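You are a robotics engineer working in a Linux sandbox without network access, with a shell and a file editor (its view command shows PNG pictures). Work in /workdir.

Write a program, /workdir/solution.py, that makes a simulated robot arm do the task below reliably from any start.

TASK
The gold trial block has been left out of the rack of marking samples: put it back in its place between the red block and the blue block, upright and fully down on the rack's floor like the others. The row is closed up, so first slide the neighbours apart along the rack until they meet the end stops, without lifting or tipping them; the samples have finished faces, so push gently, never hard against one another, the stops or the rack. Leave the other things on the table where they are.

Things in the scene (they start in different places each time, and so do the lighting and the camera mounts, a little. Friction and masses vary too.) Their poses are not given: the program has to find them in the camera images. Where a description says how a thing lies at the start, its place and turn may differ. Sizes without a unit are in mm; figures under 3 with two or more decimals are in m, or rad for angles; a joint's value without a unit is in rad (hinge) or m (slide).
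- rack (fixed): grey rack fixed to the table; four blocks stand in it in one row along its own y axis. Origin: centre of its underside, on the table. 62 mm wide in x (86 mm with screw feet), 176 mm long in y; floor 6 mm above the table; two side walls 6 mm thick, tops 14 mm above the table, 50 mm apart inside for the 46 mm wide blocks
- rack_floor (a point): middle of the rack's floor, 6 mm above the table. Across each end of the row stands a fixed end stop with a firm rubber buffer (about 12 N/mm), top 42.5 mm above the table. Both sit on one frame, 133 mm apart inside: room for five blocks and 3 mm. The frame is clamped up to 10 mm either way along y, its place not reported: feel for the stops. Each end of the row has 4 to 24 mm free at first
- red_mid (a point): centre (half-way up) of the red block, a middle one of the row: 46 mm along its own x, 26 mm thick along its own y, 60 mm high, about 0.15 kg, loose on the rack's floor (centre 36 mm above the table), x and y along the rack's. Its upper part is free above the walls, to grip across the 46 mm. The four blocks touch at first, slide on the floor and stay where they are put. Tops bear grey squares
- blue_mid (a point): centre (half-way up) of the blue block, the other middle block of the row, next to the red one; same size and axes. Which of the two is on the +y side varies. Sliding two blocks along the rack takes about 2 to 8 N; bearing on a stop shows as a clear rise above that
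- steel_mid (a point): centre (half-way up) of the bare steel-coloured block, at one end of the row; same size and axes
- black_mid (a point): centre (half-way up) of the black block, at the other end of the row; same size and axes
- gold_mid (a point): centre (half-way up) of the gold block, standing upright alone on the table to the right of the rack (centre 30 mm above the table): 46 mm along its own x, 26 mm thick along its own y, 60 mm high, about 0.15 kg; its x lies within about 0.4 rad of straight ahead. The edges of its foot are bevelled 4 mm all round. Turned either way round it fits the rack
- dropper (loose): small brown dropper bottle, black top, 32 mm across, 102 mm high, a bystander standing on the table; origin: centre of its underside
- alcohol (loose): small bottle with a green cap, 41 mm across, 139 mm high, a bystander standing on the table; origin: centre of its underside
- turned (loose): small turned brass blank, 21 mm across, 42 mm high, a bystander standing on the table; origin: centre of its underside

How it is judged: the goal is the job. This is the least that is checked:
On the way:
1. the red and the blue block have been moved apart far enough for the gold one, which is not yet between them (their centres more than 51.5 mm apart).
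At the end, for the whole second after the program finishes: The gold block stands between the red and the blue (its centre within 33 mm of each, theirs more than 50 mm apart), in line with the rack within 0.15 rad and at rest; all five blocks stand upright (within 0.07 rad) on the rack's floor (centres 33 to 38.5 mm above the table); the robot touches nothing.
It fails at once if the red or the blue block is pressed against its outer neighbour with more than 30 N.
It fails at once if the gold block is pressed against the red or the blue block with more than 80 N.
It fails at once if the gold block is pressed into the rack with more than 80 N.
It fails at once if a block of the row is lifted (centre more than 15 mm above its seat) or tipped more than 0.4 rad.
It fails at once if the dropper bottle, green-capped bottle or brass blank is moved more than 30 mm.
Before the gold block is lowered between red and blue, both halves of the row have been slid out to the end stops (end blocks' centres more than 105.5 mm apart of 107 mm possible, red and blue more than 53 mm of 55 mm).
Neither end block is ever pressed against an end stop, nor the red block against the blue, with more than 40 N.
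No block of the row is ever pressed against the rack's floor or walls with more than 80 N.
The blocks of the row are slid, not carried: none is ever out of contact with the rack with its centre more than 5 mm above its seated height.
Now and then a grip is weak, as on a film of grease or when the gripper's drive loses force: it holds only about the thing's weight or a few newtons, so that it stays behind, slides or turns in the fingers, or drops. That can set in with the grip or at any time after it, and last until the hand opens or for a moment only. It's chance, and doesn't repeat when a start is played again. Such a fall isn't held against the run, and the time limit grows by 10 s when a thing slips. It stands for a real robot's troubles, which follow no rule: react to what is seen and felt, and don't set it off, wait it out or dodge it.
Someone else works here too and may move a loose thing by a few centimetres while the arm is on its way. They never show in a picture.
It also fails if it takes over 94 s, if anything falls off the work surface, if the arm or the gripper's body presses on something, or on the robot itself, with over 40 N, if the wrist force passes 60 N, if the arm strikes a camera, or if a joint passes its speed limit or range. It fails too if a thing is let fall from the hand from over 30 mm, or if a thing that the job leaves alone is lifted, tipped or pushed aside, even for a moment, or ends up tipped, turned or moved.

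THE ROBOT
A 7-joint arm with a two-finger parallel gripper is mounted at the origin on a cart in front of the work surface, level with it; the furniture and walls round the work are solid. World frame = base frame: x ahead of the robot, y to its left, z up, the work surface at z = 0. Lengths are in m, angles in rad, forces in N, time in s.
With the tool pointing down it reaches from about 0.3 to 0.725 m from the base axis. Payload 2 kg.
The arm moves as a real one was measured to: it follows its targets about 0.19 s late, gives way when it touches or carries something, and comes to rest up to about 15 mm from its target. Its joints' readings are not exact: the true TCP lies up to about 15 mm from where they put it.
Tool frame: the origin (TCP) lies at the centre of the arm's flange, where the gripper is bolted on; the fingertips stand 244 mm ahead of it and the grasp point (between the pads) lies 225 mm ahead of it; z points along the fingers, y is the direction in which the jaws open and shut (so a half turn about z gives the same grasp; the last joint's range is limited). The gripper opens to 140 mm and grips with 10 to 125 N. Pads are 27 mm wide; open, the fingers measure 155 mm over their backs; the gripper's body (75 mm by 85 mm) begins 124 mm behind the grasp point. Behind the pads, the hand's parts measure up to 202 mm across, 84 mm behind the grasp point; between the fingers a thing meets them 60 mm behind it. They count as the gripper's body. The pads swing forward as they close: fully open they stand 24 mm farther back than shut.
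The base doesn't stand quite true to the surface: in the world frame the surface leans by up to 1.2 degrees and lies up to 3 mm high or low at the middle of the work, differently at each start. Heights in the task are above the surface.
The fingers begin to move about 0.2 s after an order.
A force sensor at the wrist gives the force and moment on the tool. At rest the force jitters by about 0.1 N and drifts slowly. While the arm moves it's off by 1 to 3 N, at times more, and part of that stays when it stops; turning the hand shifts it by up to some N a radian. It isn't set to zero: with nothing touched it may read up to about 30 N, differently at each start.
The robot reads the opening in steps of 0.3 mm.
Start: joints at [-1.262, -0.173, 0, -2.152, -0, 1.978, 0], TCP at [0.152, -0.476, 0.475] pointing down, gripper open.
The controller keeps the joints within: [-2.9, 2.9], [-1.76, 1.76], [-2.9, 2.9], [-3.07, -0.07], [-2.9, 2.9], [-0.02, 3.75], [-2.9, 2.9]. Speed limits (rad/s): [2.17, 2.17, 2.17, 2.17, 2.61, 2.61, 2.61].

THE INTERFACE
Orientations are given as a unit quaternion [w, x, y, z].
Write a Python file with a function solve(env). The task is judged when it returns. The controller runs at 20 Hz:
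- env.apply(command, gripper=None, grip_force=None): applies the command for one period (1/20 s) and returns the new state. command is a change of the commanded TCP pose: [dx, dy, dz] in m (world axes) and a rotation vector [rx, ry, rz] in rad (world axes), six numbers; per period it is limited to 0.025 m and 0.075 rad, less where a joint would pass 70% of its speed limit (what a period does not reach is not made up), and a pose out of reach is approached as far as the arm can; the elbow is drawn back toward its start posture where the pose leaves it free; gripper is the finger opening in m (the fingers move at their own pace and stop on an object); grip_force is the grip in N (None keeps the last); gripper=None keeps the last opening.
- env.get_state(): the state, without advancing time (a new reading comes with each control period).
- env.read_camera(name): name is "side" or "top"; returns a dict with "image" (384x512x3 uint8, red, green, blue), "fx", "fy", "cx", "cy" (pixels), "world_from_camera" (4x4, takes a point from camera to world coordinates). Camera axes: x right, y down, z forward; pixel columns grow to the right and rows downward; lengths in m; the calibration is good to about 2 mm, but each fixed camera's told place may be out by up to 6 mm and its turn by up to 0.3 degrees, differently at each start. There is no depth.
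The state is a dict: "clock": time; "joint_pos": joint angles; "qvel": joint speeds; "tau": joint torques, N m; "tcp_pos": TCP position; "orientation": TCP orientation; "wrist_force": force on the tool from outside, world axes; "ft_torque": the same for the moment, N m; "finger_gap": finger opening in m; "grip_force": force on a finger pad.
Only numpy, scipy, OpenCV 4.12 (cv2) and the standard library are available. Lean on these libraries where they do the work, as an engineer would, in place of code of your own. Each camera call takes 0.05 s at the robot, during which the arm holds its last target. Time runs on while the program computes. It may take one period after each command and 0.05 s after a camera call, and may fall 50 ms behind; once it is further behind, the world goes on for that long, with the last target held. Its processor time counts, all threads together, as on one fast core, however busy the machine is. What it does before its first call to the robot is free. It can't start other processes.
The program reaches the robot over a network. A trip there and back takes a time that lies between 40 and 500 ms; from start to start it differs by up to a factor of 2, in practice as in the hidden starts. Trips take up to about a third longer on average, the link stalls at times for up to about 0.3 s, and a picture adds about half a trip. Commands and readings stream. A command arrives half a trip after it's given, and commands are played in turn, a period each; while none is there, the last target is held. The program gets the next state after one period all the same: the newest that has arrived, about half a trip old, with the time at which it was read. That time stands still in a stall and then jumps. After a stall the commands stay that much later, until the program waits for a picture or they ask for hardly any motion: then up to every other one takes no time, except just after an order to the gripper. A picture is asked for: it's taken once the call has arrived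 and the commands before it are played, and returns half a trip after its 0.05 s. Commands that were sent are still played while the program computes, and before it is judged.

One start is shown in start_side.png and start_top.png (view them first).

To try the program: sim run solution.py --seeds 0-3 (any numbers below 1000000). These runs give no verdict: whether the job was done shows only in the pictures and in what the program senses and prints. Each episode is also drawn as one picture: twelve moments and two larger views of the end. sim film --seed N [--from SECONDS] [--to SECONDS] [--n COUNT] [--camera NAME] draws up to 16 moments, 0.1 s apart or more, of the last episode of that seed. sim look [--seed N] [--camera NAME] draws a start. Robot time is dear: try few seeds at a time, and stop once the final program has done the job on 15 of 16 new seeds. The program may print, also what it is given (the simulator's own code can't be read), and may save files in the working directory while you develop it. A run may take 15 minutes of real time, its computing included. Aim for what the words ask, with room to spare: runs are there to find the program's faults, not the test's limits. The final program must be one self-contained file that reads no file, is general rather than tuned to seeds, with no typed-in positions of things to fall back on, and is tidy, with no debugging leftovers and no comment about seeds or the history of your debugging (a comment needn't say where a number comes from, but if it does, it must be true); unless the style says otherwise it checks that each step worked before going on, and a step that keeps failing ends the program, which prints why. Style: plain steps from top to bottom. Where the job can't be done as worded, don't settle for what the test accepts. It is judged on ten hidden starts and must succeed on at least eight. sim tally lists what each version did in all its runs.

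View /workdir/start_side.png

View /workdir/start_top.png

```bash
cd /workdir; ls -la; sim --help; sim run --help; sim look --help; sim film --help; nproc; python3 -c "import cv2,scipy,numpy;print(cv2.__version__,scipy.__version__,numpy.__version__)"; python3 -c "import matplotlib"
```

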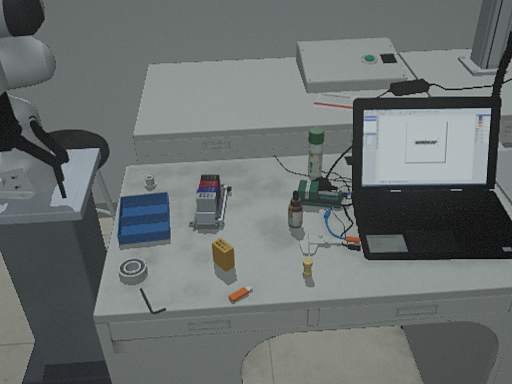

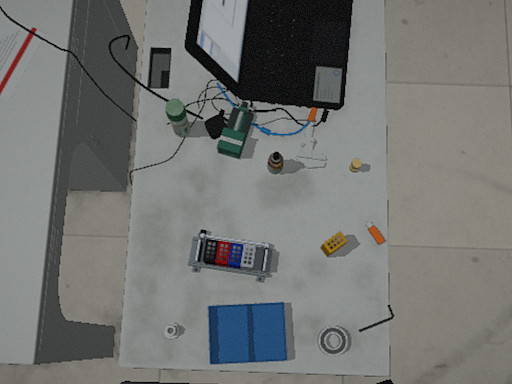

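```text
total 628
drwxr-xr-x  3 agent agent   4096 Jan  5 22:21 .
drwxr-xr-x 23 root  root    4096 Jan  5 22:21 ..
drwxr-xr-x  2 agent agent   4096 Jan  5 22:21 pics
-rw-r--r--  1 agent agent 311378 Jan  1  1970 start_side.png
-rw-r--r--  1 agent agent 314378 Jan  1  1970 start_top.png
usage: sim [-h] {run,look,film,tally} ...

positional arguments:
  {run,look,film,tally}

options:
  -h, --help            show this help message and exit
usage: sim run [-h] [--seeds SEEDS] [--film] program

positional arguments:
  program

options:
  -h, --help     show this help message and exit
  --seeds SEEDS
  --film
usage: sim look [-h] [--seed SEED] [--camera CAMERA]

options:
  -h, --help       show this help message and exit
  --seed SEED
  --camera CAMERA
usage: sim film [-h] [--seed SEED] [--from START] [--to STOP] [--n N]
                [--camera CAMERA]

options:
  -h, --help       show this help message and exit
  --seed SEED
  --from START
  --to STOP
  --n N
  --camera CAMERA
4
4.12.0 1.16.1 2.3.5
Traceback (most recent call last):
  File "<string>", line 1, in <module>
    import matplotlib
ModuleNotFoundError: No module named 'matplotlib'
```

```bash
cd /workdir; for s in 0 1 2 3; do sim look --seed $s; done; sim look --seed 4 --camera top; ls pics; sim tally
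python3 -c "
import cv2
a=cv2.imread('start_top.png');b=cv2.imread('start_side.png');print(a.shape)
import numpy as np
cv2.imwrite('z.png',np.vstack([cv2.resize(a[210:300,175:375],None,fx=6,fy=6,interpolation=cv2.INTER_NEAREST),cv2.resize(b[165:280,130:330],None,fx=6,fy=6,interpolation=cv2.INTER_NEAREST)]))"
```

View /workdir/z.png

```text
picture: /workdir/pics/look_1.png
picture: /workdir/pics/look_2.png
picture: /workdir/pics/look_3.png
picture: /workdir/pics/look_4.png
picture: /workdir/pics/look_5.png
look_1.png
look_2.png
look_3.png
look_4.png
look_5.png
no runs yet
(384, 512, 3)
```

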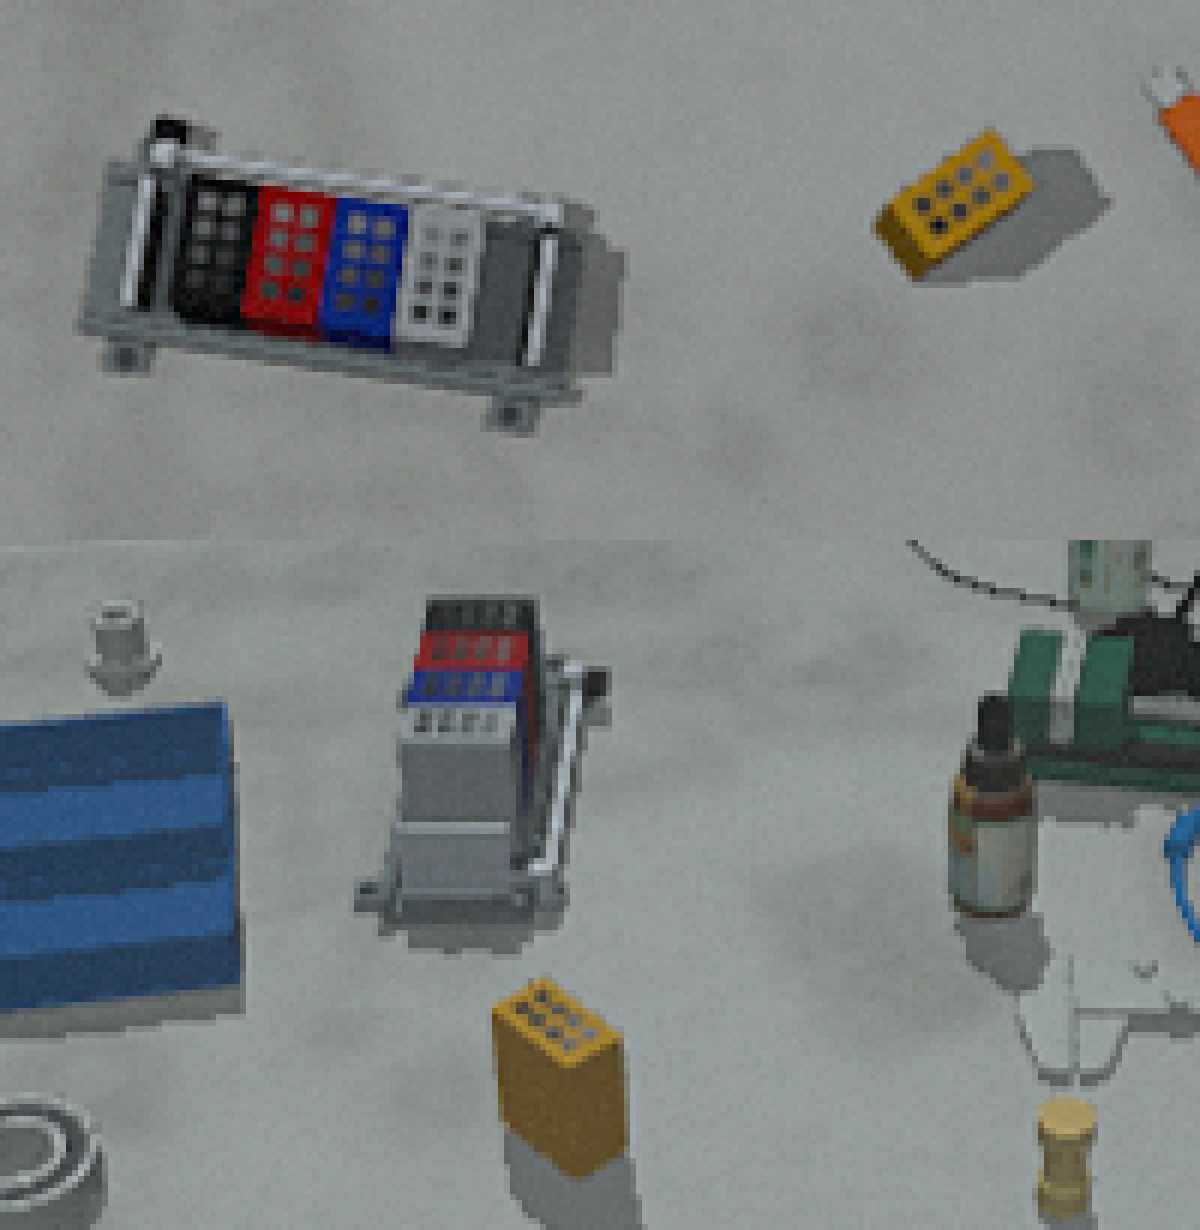

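View /workdir/pics/look_1.png

View /workdir/pics/look_2.png

View /workdir/pics/look_3.png

View /workdir/pics/look_5.png

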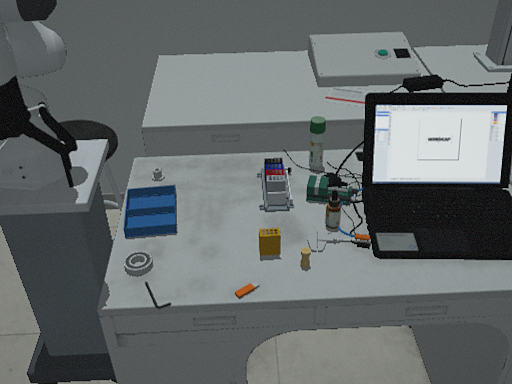

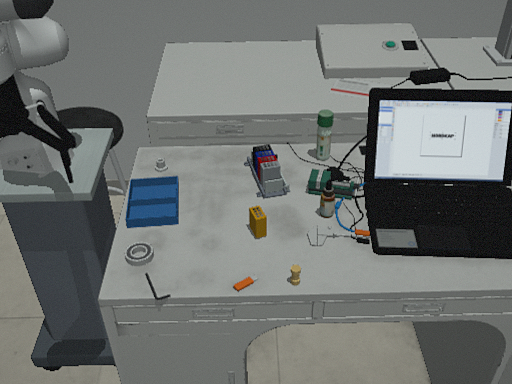

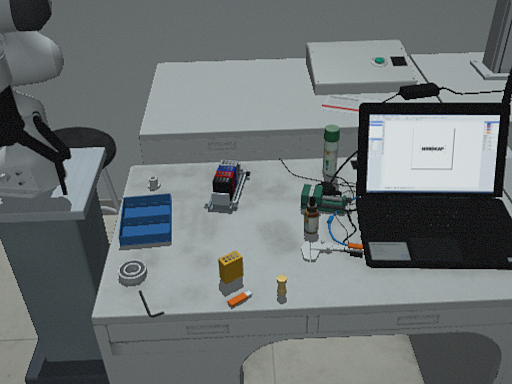

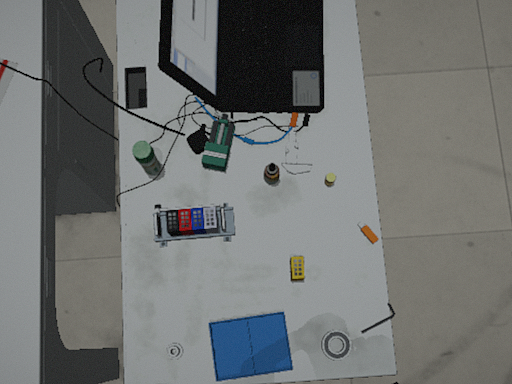

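```bash
cd /workdir; mkdir -p d; cat > p0.py <<'E'
import numpy as np, pickle, time
def solve(env):
    s=env.get_state()
    a=env.read_camera('top'); t1=env.get_state()['clock']; b=env.read_camera('side'); t2=env.get_state()['clock']
    np.set_printoptions(precision=4,suppress=True)
    tag=str(int(abs(a['world_from_camera'][0,3])*1e6))
    print(tag,s['clock'],t1,t2,s['tcp_pos'],s['orientation'],s['wrist_force'],s['finger_gap'],s['grip_force'])
    for c in (a,b): print(c['fx'],c['fy'],c['cx'],c['cy'],np.array(c['world_from_camera'])[:3].ravel())
    pickle.dump((a,b,s),open('d/start_%s.pkl'%tag,'wb'))
E
time sim run p0.py --seeds 0-7; ls d pics
```

```text
seed 0: ran (1.54 s)
  peaks (forces smoothed over 0.04 s; joint_speed as a share of its limit): {'wrist_N': 0.08, 'joint_speed': 0.0}
  printed:
    326470 0.0 0.1 0.225 [ 0.1521 -0.4764  0.4759] [ 0.0006  0.8075 -0.5899  0.0007] [  7.2818  13.9714 -23.4005] 0.139988 0.0
    617.9763408194252 617.9763408194252 255.950068753886 206.10799754923735 [-0.0044 -0.9783  0.2073  0.3265 -0.9999  0.0064  0.0089 -0.2413 -0.01
     -0.2073 -0.9782  1.3433]
    555.5311478603521 555.5311478603521 258.25630913870515 199.89752964531272 [ 0.9986 -0.0453  0.028   0.5425 -0.0493 -0.5857  0.809  -1.3116 -0.0203
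     -0.8092 -0.5871  0.8257]
seed 1: ran (1.61 s)
  peaks (forces smoothed over 0.04 s; joint_speed as a share of its limit): {'wrist_N': 0.05, 'joint_speed': 0.0}
  printed:
    347937 0.0 0.1167 0.275 [ 0.1521 -0.4764  0.4759] [ 0.0006  0.8075 -0.5899  0.0007] [  2.0739 -13.3365  -6.0346] 0.139988 0.0
    617.9763408194252 617.9763408194252 255.950068753886 206.10799754923735 [-0.0189 -0.9857  0.1673  0.3479 -0.9998  0.0179 -0.0078 -0.2356  0.0047
     -0.1675 -0.9859  1.3399]
    555.5311478603521 555.5311478603521 258.25630913870515 199.89752964531272 [ 0.9993 -0.0379  0.0058  0.574  -0.0281 -0.6215  0.7829 -1.2964 -0.0261
     -0.7825 -0.6221  0.8594]
seed 2: ran (1.53 s)
  peaks (forces smoothed over 0.04 s; joint_speed as a share of its limit): {'wrist_N': 0.05, 'joint_speed': 0.0}
  printed:
    307253 0.0 0.1 0.2167 [ 0.1521 -0.4763  0.4759] [ 0.0006  0.8075 -0.5898  0.0007] [ -0.5447  -5.0679 -20.0863] 0.139988 0.0
    617.9763408194252 617.9763408194252 255.950068753886 206.10799754923735 [-0.0244 -0.9782  0.2061  0.3073 -0.9995  0.0284  0.0162 -0.2635 -0.0217
     -0.2056 -0.9784  1.3631]
    555.5311478603521 555.5311478603521 258.25630913870515 199.89752964531272 [ 0.9991 -0.0322  0.0277  0.5619 -0.0412 -0.578   0.815  -1.3141 -0.0102
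     -0.8154 -0.5788  0.8377]
seed 3: ran (1.61 s)
  peaks (forces smoothed over 0.04 s; joint_speed as a share of its limit): {'wrist_N': 0.11, 'joint_speed': 0.0}
  printed:
    300385 0.0 0.125 0.275 [ 0.1522 -0.4763  0.4759] [ 0.0006  0.8076 -0.5898  0.0007] [ 6.5998 -0.0021  0.6641] 0.139988 0.0
    617.9763408194252 617.9763408194252 255.950068753886 206.10799754923735 [-0.0121 -0.9776  0.21    0.3004 -0.9999  0.0142  0.0084 -0.2528 -0.0112
     -0.2098 -0.9777  1.3519]
    555.5311478603521 555.5311478603521 258.25630913870515 199.89752964531272 [ 0.9986  0.0141  0.0519  0.525  -0.0331 -0.5995  0.7997 -1.3097  0.0424
     -0.8003 -0.5982  0.8402]
seed 4: ran (1.61 s)
  peaks (forces smoothed over 0.04 s; joint_speed as a share of its limit): {'wrist_N': 0.07, 'joint_speed': 0.0}
  printed:
    343657 0.0 0.125 0.275 [ 0.1521 -0.4764  0.4759] [ 0.0006  0.8075 -0.5899  0.0007] [-16.4532  -1.3984  -4.964 ] 0.139988 0.0
    617.9763408194252 617.9763408194252 255.950068753886 206.10799754923735 [-0.0725 -0.9776  0.1978  0.3437 -0.9974  0.0714 -0.0128 -0.2341 -0.0016
     -0.1982 -0.9802  1.3384]
    555.5311478603521 555.5311478603521 258.25630913870515 199.89752964531272 [ 0.9995 -0.0147  0.028   0.5589 -0.0311 -0.6098  0.792  -1.2931  0.0055
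     -0.7924 -0.6099  0.8657]
seed 5: ran (1.55 s)
  peaks (forces smoothed over 0.04 s; joint_speed as a share of its limit): {'wrist_N': 0.06, 'joint_speed': 0.0}
  printed:
    302899 0.0 0.1 0.225 [ 0.1521 -0.4763  0.4759] [ 0.0006  0.8075 -0.5898  0.0007] [  3.1871 -16.4295  -3.2161] 0.139988 0.0
    617.9763408194252 617.9763408194252 255.950068753886 206.10799754923735 [-0.0366 -0.9761  0.2141  0.3029 -0.9991  0.0402  0.0124 -0.2621 -0.0207
     -0.2135 -0.9767  1.3617]
    555.5311478603521 555.5311478603521 258.25630913870515 199.89752964531272 [ 0.9997 -0.0249  0.0056  0.571  -0.0189 -0.5765  0.8168 -1.3219 -0.0171
     -0.8167 -0.5768  0.8246]
seed 6: ran (1.62 s)
  peaks (forces smoothed over 0.04 s; joint_speed as a share of its limit): {'wrist_N': 0.09, 'joint_speed': 0.0}
  printed:
    329654 0.0 0.125 0.2833 [ 0.1521 -0.4764  0.4759] [ 0.0006  0.8075 -0.5899  0.0007] [-7.2831 18.6001  2.0685] 0.139988 0.0
    617.9763408194252 617.9763408194252 255.950068753886 206.10799754923735 [ 0.0235 -0.9825  0.1847  0.3297 -0.9997 -0.0223  0.0083 -0.2621 -0.0041
     -0.1849 -0.9828  1.3696]
    555.5311478603521 555.5311478603521 258.25630913870515 199.89752964531272 [ 0.9993 -0.029   0.0241  0.5573 -0.0367 -0.5969  0.8015 -1.3104 -0.0089
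     -0.8018 -0.5976  0.8583]
seed 7: ran (1.6 s)
  peaks (forces smoothed over 0.04 s; joint_speed as a share of its limit): {'wrist_N': 0.06, 'joint_speed': 0.0}
  printed:
    314615 0.0 0.1167 0.2667 [ 0.1521 -0.4763  0.4759] [ 0.0006  0.8075 -0.5898  0.0007] [  3.9106 -13.0617   1.4435] 0.139988 0.0
    617.9763408194252 617.9763408194252 255.950068753886 206.10799754923735 [-0.0156 -0.9795  0.2008  0.3146 -0.9998  0.0137 -0.0112 -0.2498  0.0082
     -0.201  -0.9796  1.3316]
    555.5311478603521 555.5311478603521 258.25630913870515 199.89752964531272 [ 0.9994  0.0092  0.0326  0.5363 -0.0215 -0.5702  0.8212 -1.3347  0.0261
     -0.8214 -0.5697  0.8124]
8 run
d:
start_300385.pkl
start_302899.pkl
start_307253.pkl
start_314615.pkl
start_326470.pkl
start_329654.pkl
start_343657.pkl
start_347937.pkl

pics:
look_1.png
look_2.png
look_3.png
look_4.png
look_5.png

real	0m9.383s
user	0m0.037s
sys	0m0.000s
```

```bash
cd /workdir; cat > v.py <<'E'
import numpy as np,cv2,pickle,glob
def proj(c,P):
    T=np.array(c['world_from_camera']);p=(np.asarray(P)-T[:3,3])@T[:3,:3]
    return np.stack([c['fx']*p[...,0]/p[...,2]+c['cx'],c['fy']*p[...,1]/p[...,2]+c['cy']],-1)
def crop(c,P,w,h,z):
    u,v=proj(c,P).astype(int)
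    im=np.pad(np.array(c['image']),((200,200),(200,200),(0,0)))[200+v-h//2:200+v+h//2,200+u-w//2:200+u+w//2,::-1]
    return cv2.resize(im,None,fx=z,fy=z,interpolation=cv2.INTER_NEAREST)
if __name__=='__main__':
    r=[]
    for f in sorted(glob.glob('d/start_*')):
        a,b,s=pickle.load(open(f,'rb'))
        r.append(np.hstack([crop(a,[.53,0,.05],220,130,2.5),crop(b,[.53,-.02,.05],150,130,2.5)]))
    cv2.imwrite('z.png',np.hstack([np.vstack(r[:4]),np.vstack(r[4:])]))
E
python3 v.py
```

View /workdir/z.png

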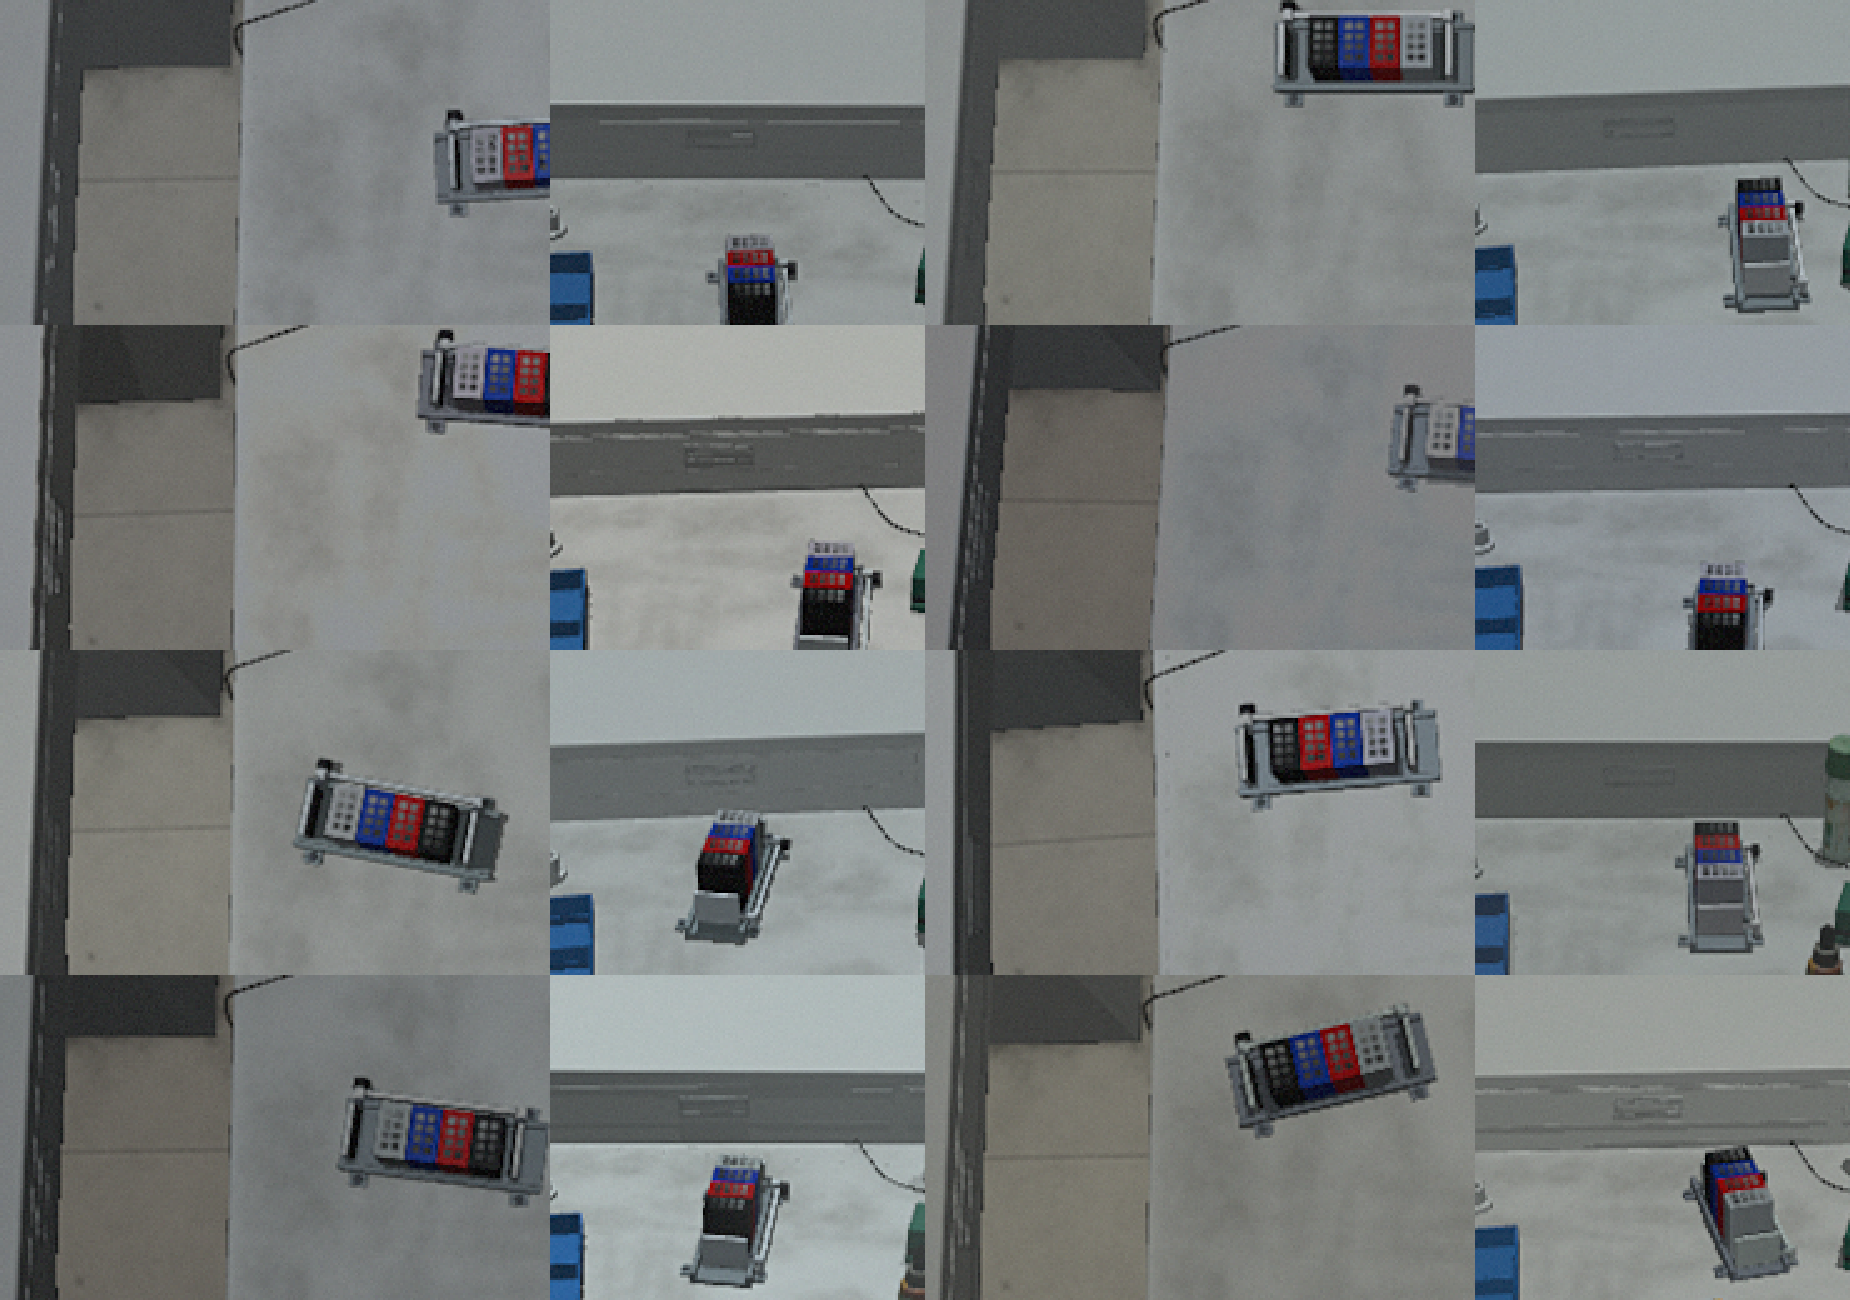

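```bash
cd /workdir; cat > v2.py <<'E'
from v import *
def back(c,uv,z):
    T=np.array(c['world_from_camera']);d=T[:3,:3]@np.array([(uv[0]-c['cx'])/c['fx'],(uv[1]-c['cy'])/c['fy'],1]);return T[:3,3]+d*(z-T[2,3])/d[2]
r=[]
for f in sorted(glob.glob('d/start_*')):
    a,b,s=pickle.load(open(f,'rb'))
    hsv=cv2.cvtColor(np.array(a['image']),cv2.COLOR_RGB2HSV);H,S,V=cv2.split(hsv)
    out={}
    print(f)
    for n,m in dict(red=(H<5)|(H>172),gold=(H>14)&(H<32),blue=(H>108)&(H<130)).items():
        k,l,st,ce=cv2.connectedComponentsWithStats((m&(S>120)&(V>50)).astype('u1'))
        for i in range(1,k):
            if st[i,4]>40: print('  ',n,st[i,4],back(a,ce[i],.063).round(3),np.median(hsv[l==i],0))
            if st[i,4]>150 and back(a,ce[i],.063)[1]<.1: out[n]=back(a,ce[i],.063)
    r.append(np.hstack([crop(a,out['red'],110,64,5),crop(b,out['red']-[0,0,.03],60,64,5),crop(a,out['gold'],40,64,5),crop(b,out['gold']-[0,0,.03],40,64,5)]))
cv2.imwrite('z.png',np.vstack(r[:4]));cv2.imwrite('z2.png',np.vstack(r[4:]))
E
python3 v2.py
```

View /workdir/z.png

View /workdir/z2.png

```text
d/start_300385.pkl
   red 212 [0.913 0.308 0.063] [  1.  194.5 111. ]
   red 187 [ 0.534 -0.206  0.063] [178. 182. 124.]
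   gold 212 [ 0.445 -0.363  0.063] [ 21. 169. 150.]
   blue 198 [ 0.536 -0.233  0.063] [113.  180.  121.5]
d/start_302899.pkl
   red 178 [0.921 0.306 0.063] [  1. 200. 108.]
   red 188 [ 0.616 -0.223  0.063] [  2. 204. 128.]
   gold 193 [ 0.574 -0.395  0.063] [ 25. 180. 137.]
   blue 173 [ 0.619 -0.196  0.063] [113. 199. 119.]
d/start_307253.pkl
   red 185 [0.929 0.313 0.063] [  1. 200. 123.]
   red 206 [ 0.517 -0.112  0.063] [  3. 209. 121.]
   gold 296 [ 0.527 -0.421  0.063] [ 21. 211. 132.]
   blue 198 [ 0.523 -0.085  0.063] [113. 198. 114.]
d/start_314615.pkl
   red 206 [ 0.527 -0.151  0.063] [177.  197.5 107. ]
   gold 205 [ 0.465 -0.401  0.063] [ 22. 183. 125.]
   blue 206 [ 0.531 -0.124  0.063] [113. 195. 102.]
d/start_326470.pkl
   red 228 [0.917 0.314 0.063] [  1. 195. 118.]
   red 237 [ 0.625 -0.155  0.063] [  2. 213. 111.]
   gold 296 [ 0.597 -0.375  0.063] [ 21.  200.5 133. ]
   blue 237 [ 0.627 -0.128  0.063] [113. 197. 110.]
d/start_329654.pkl
   red 212 [0.91  0.309 0.063] [  2.  200.5  96. ]
   red 171 [ 0.579 -0.26   0.063] [178. 155. 120.]
   gold 146 [ 0.481 -0.436  0.063] [ 26.  144.5 128. ]
   blue 163 [ 0.581 -0.234  0.063] [114. 159. 120.]
Traceback (most recent call last):
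  File "/workdir/v2.py", line 15, in <module>
    r.append(np.hstack([crop(a,out['red'],110,64,5),crop(b,out['red']-[0,0,.03],60,64,5),crop(a,out['gold'],40,64,5),crop(b,out['gold']-[0,0,.03],40,64,5)]))
                                                                                                ~~~^^^^^^^^
KeyError: 'gold'
```

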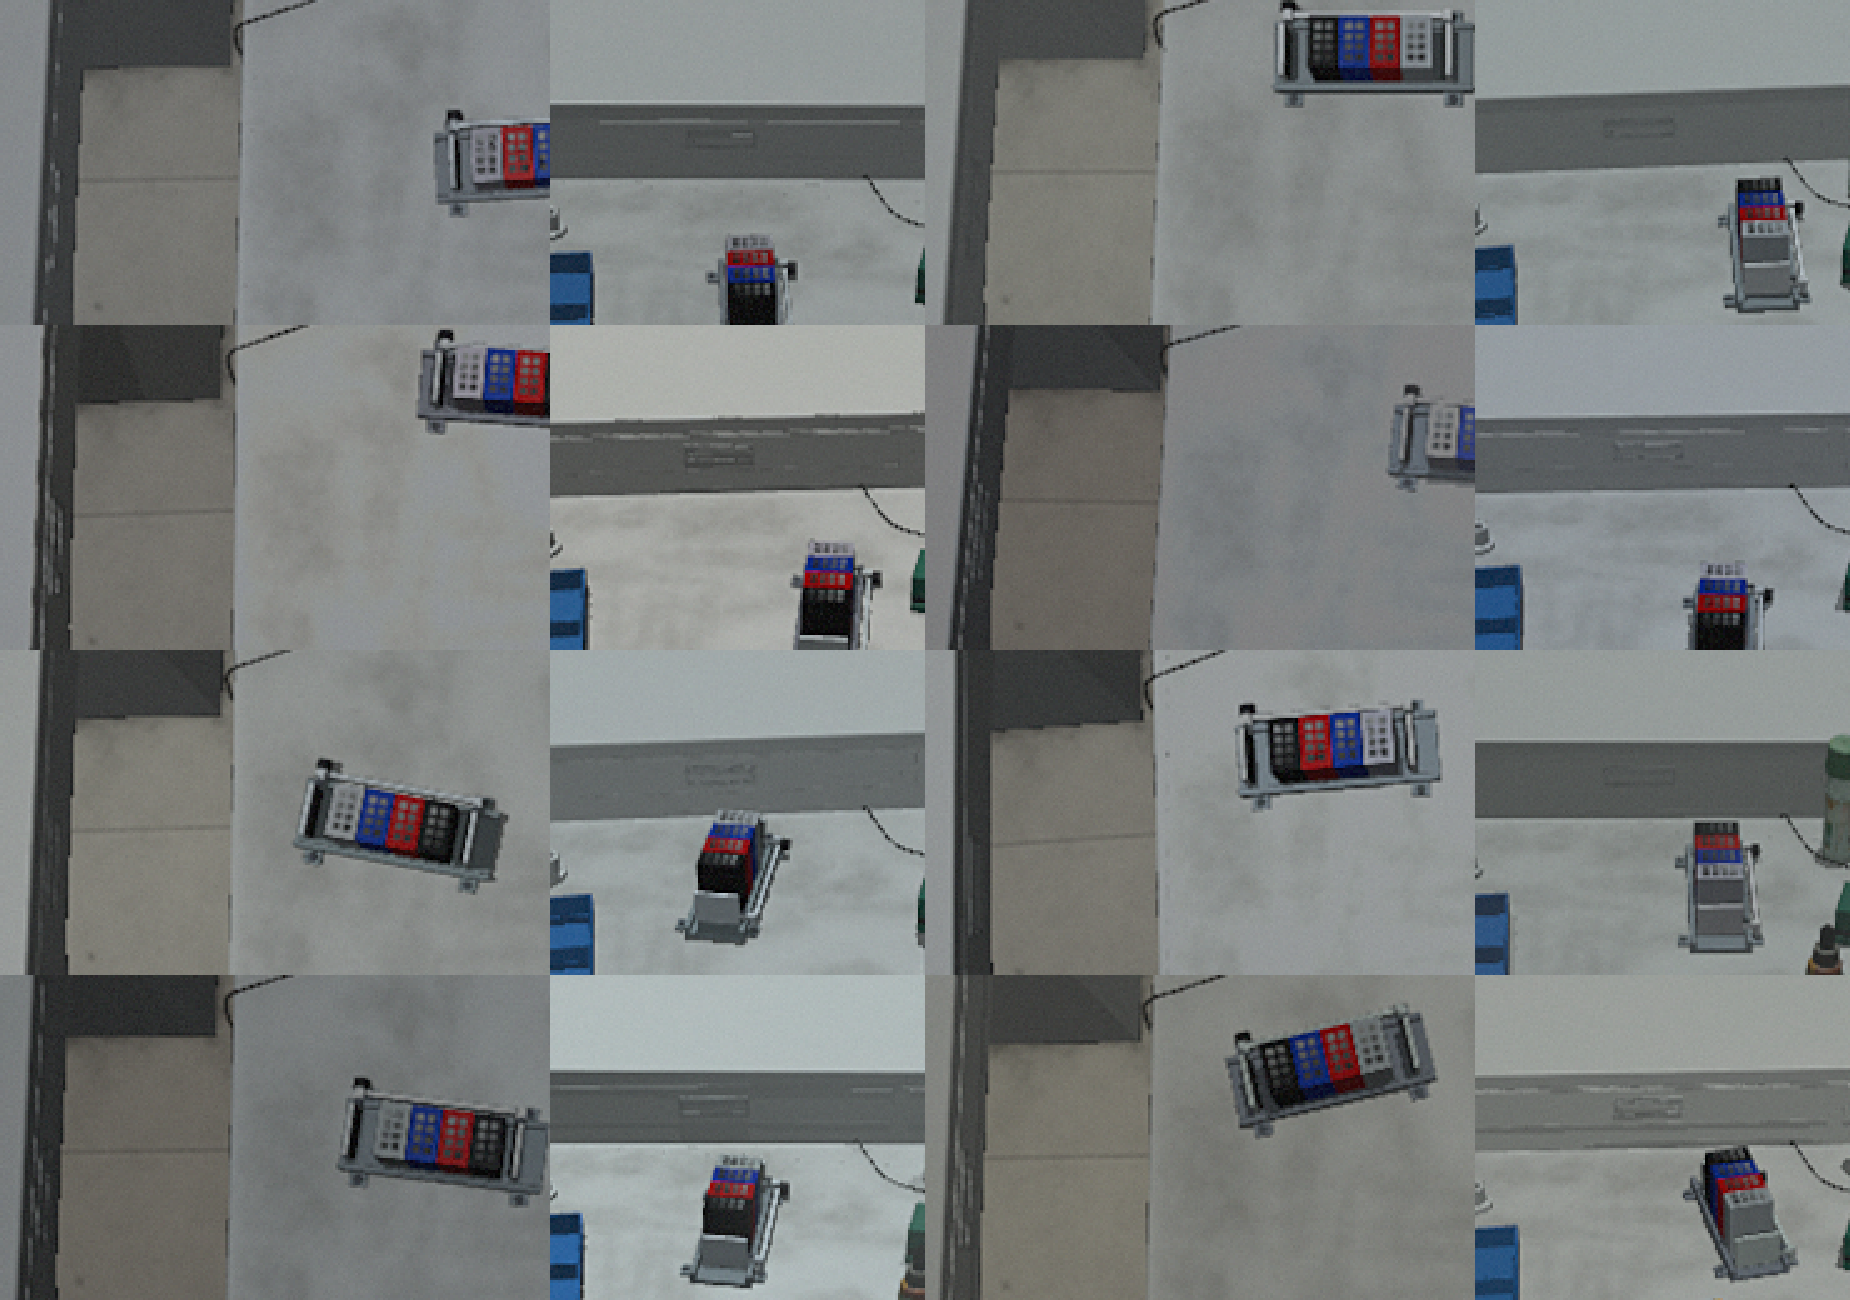

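```text
The path /workdir/z2.png does not exist. Please provide a valid path.
```

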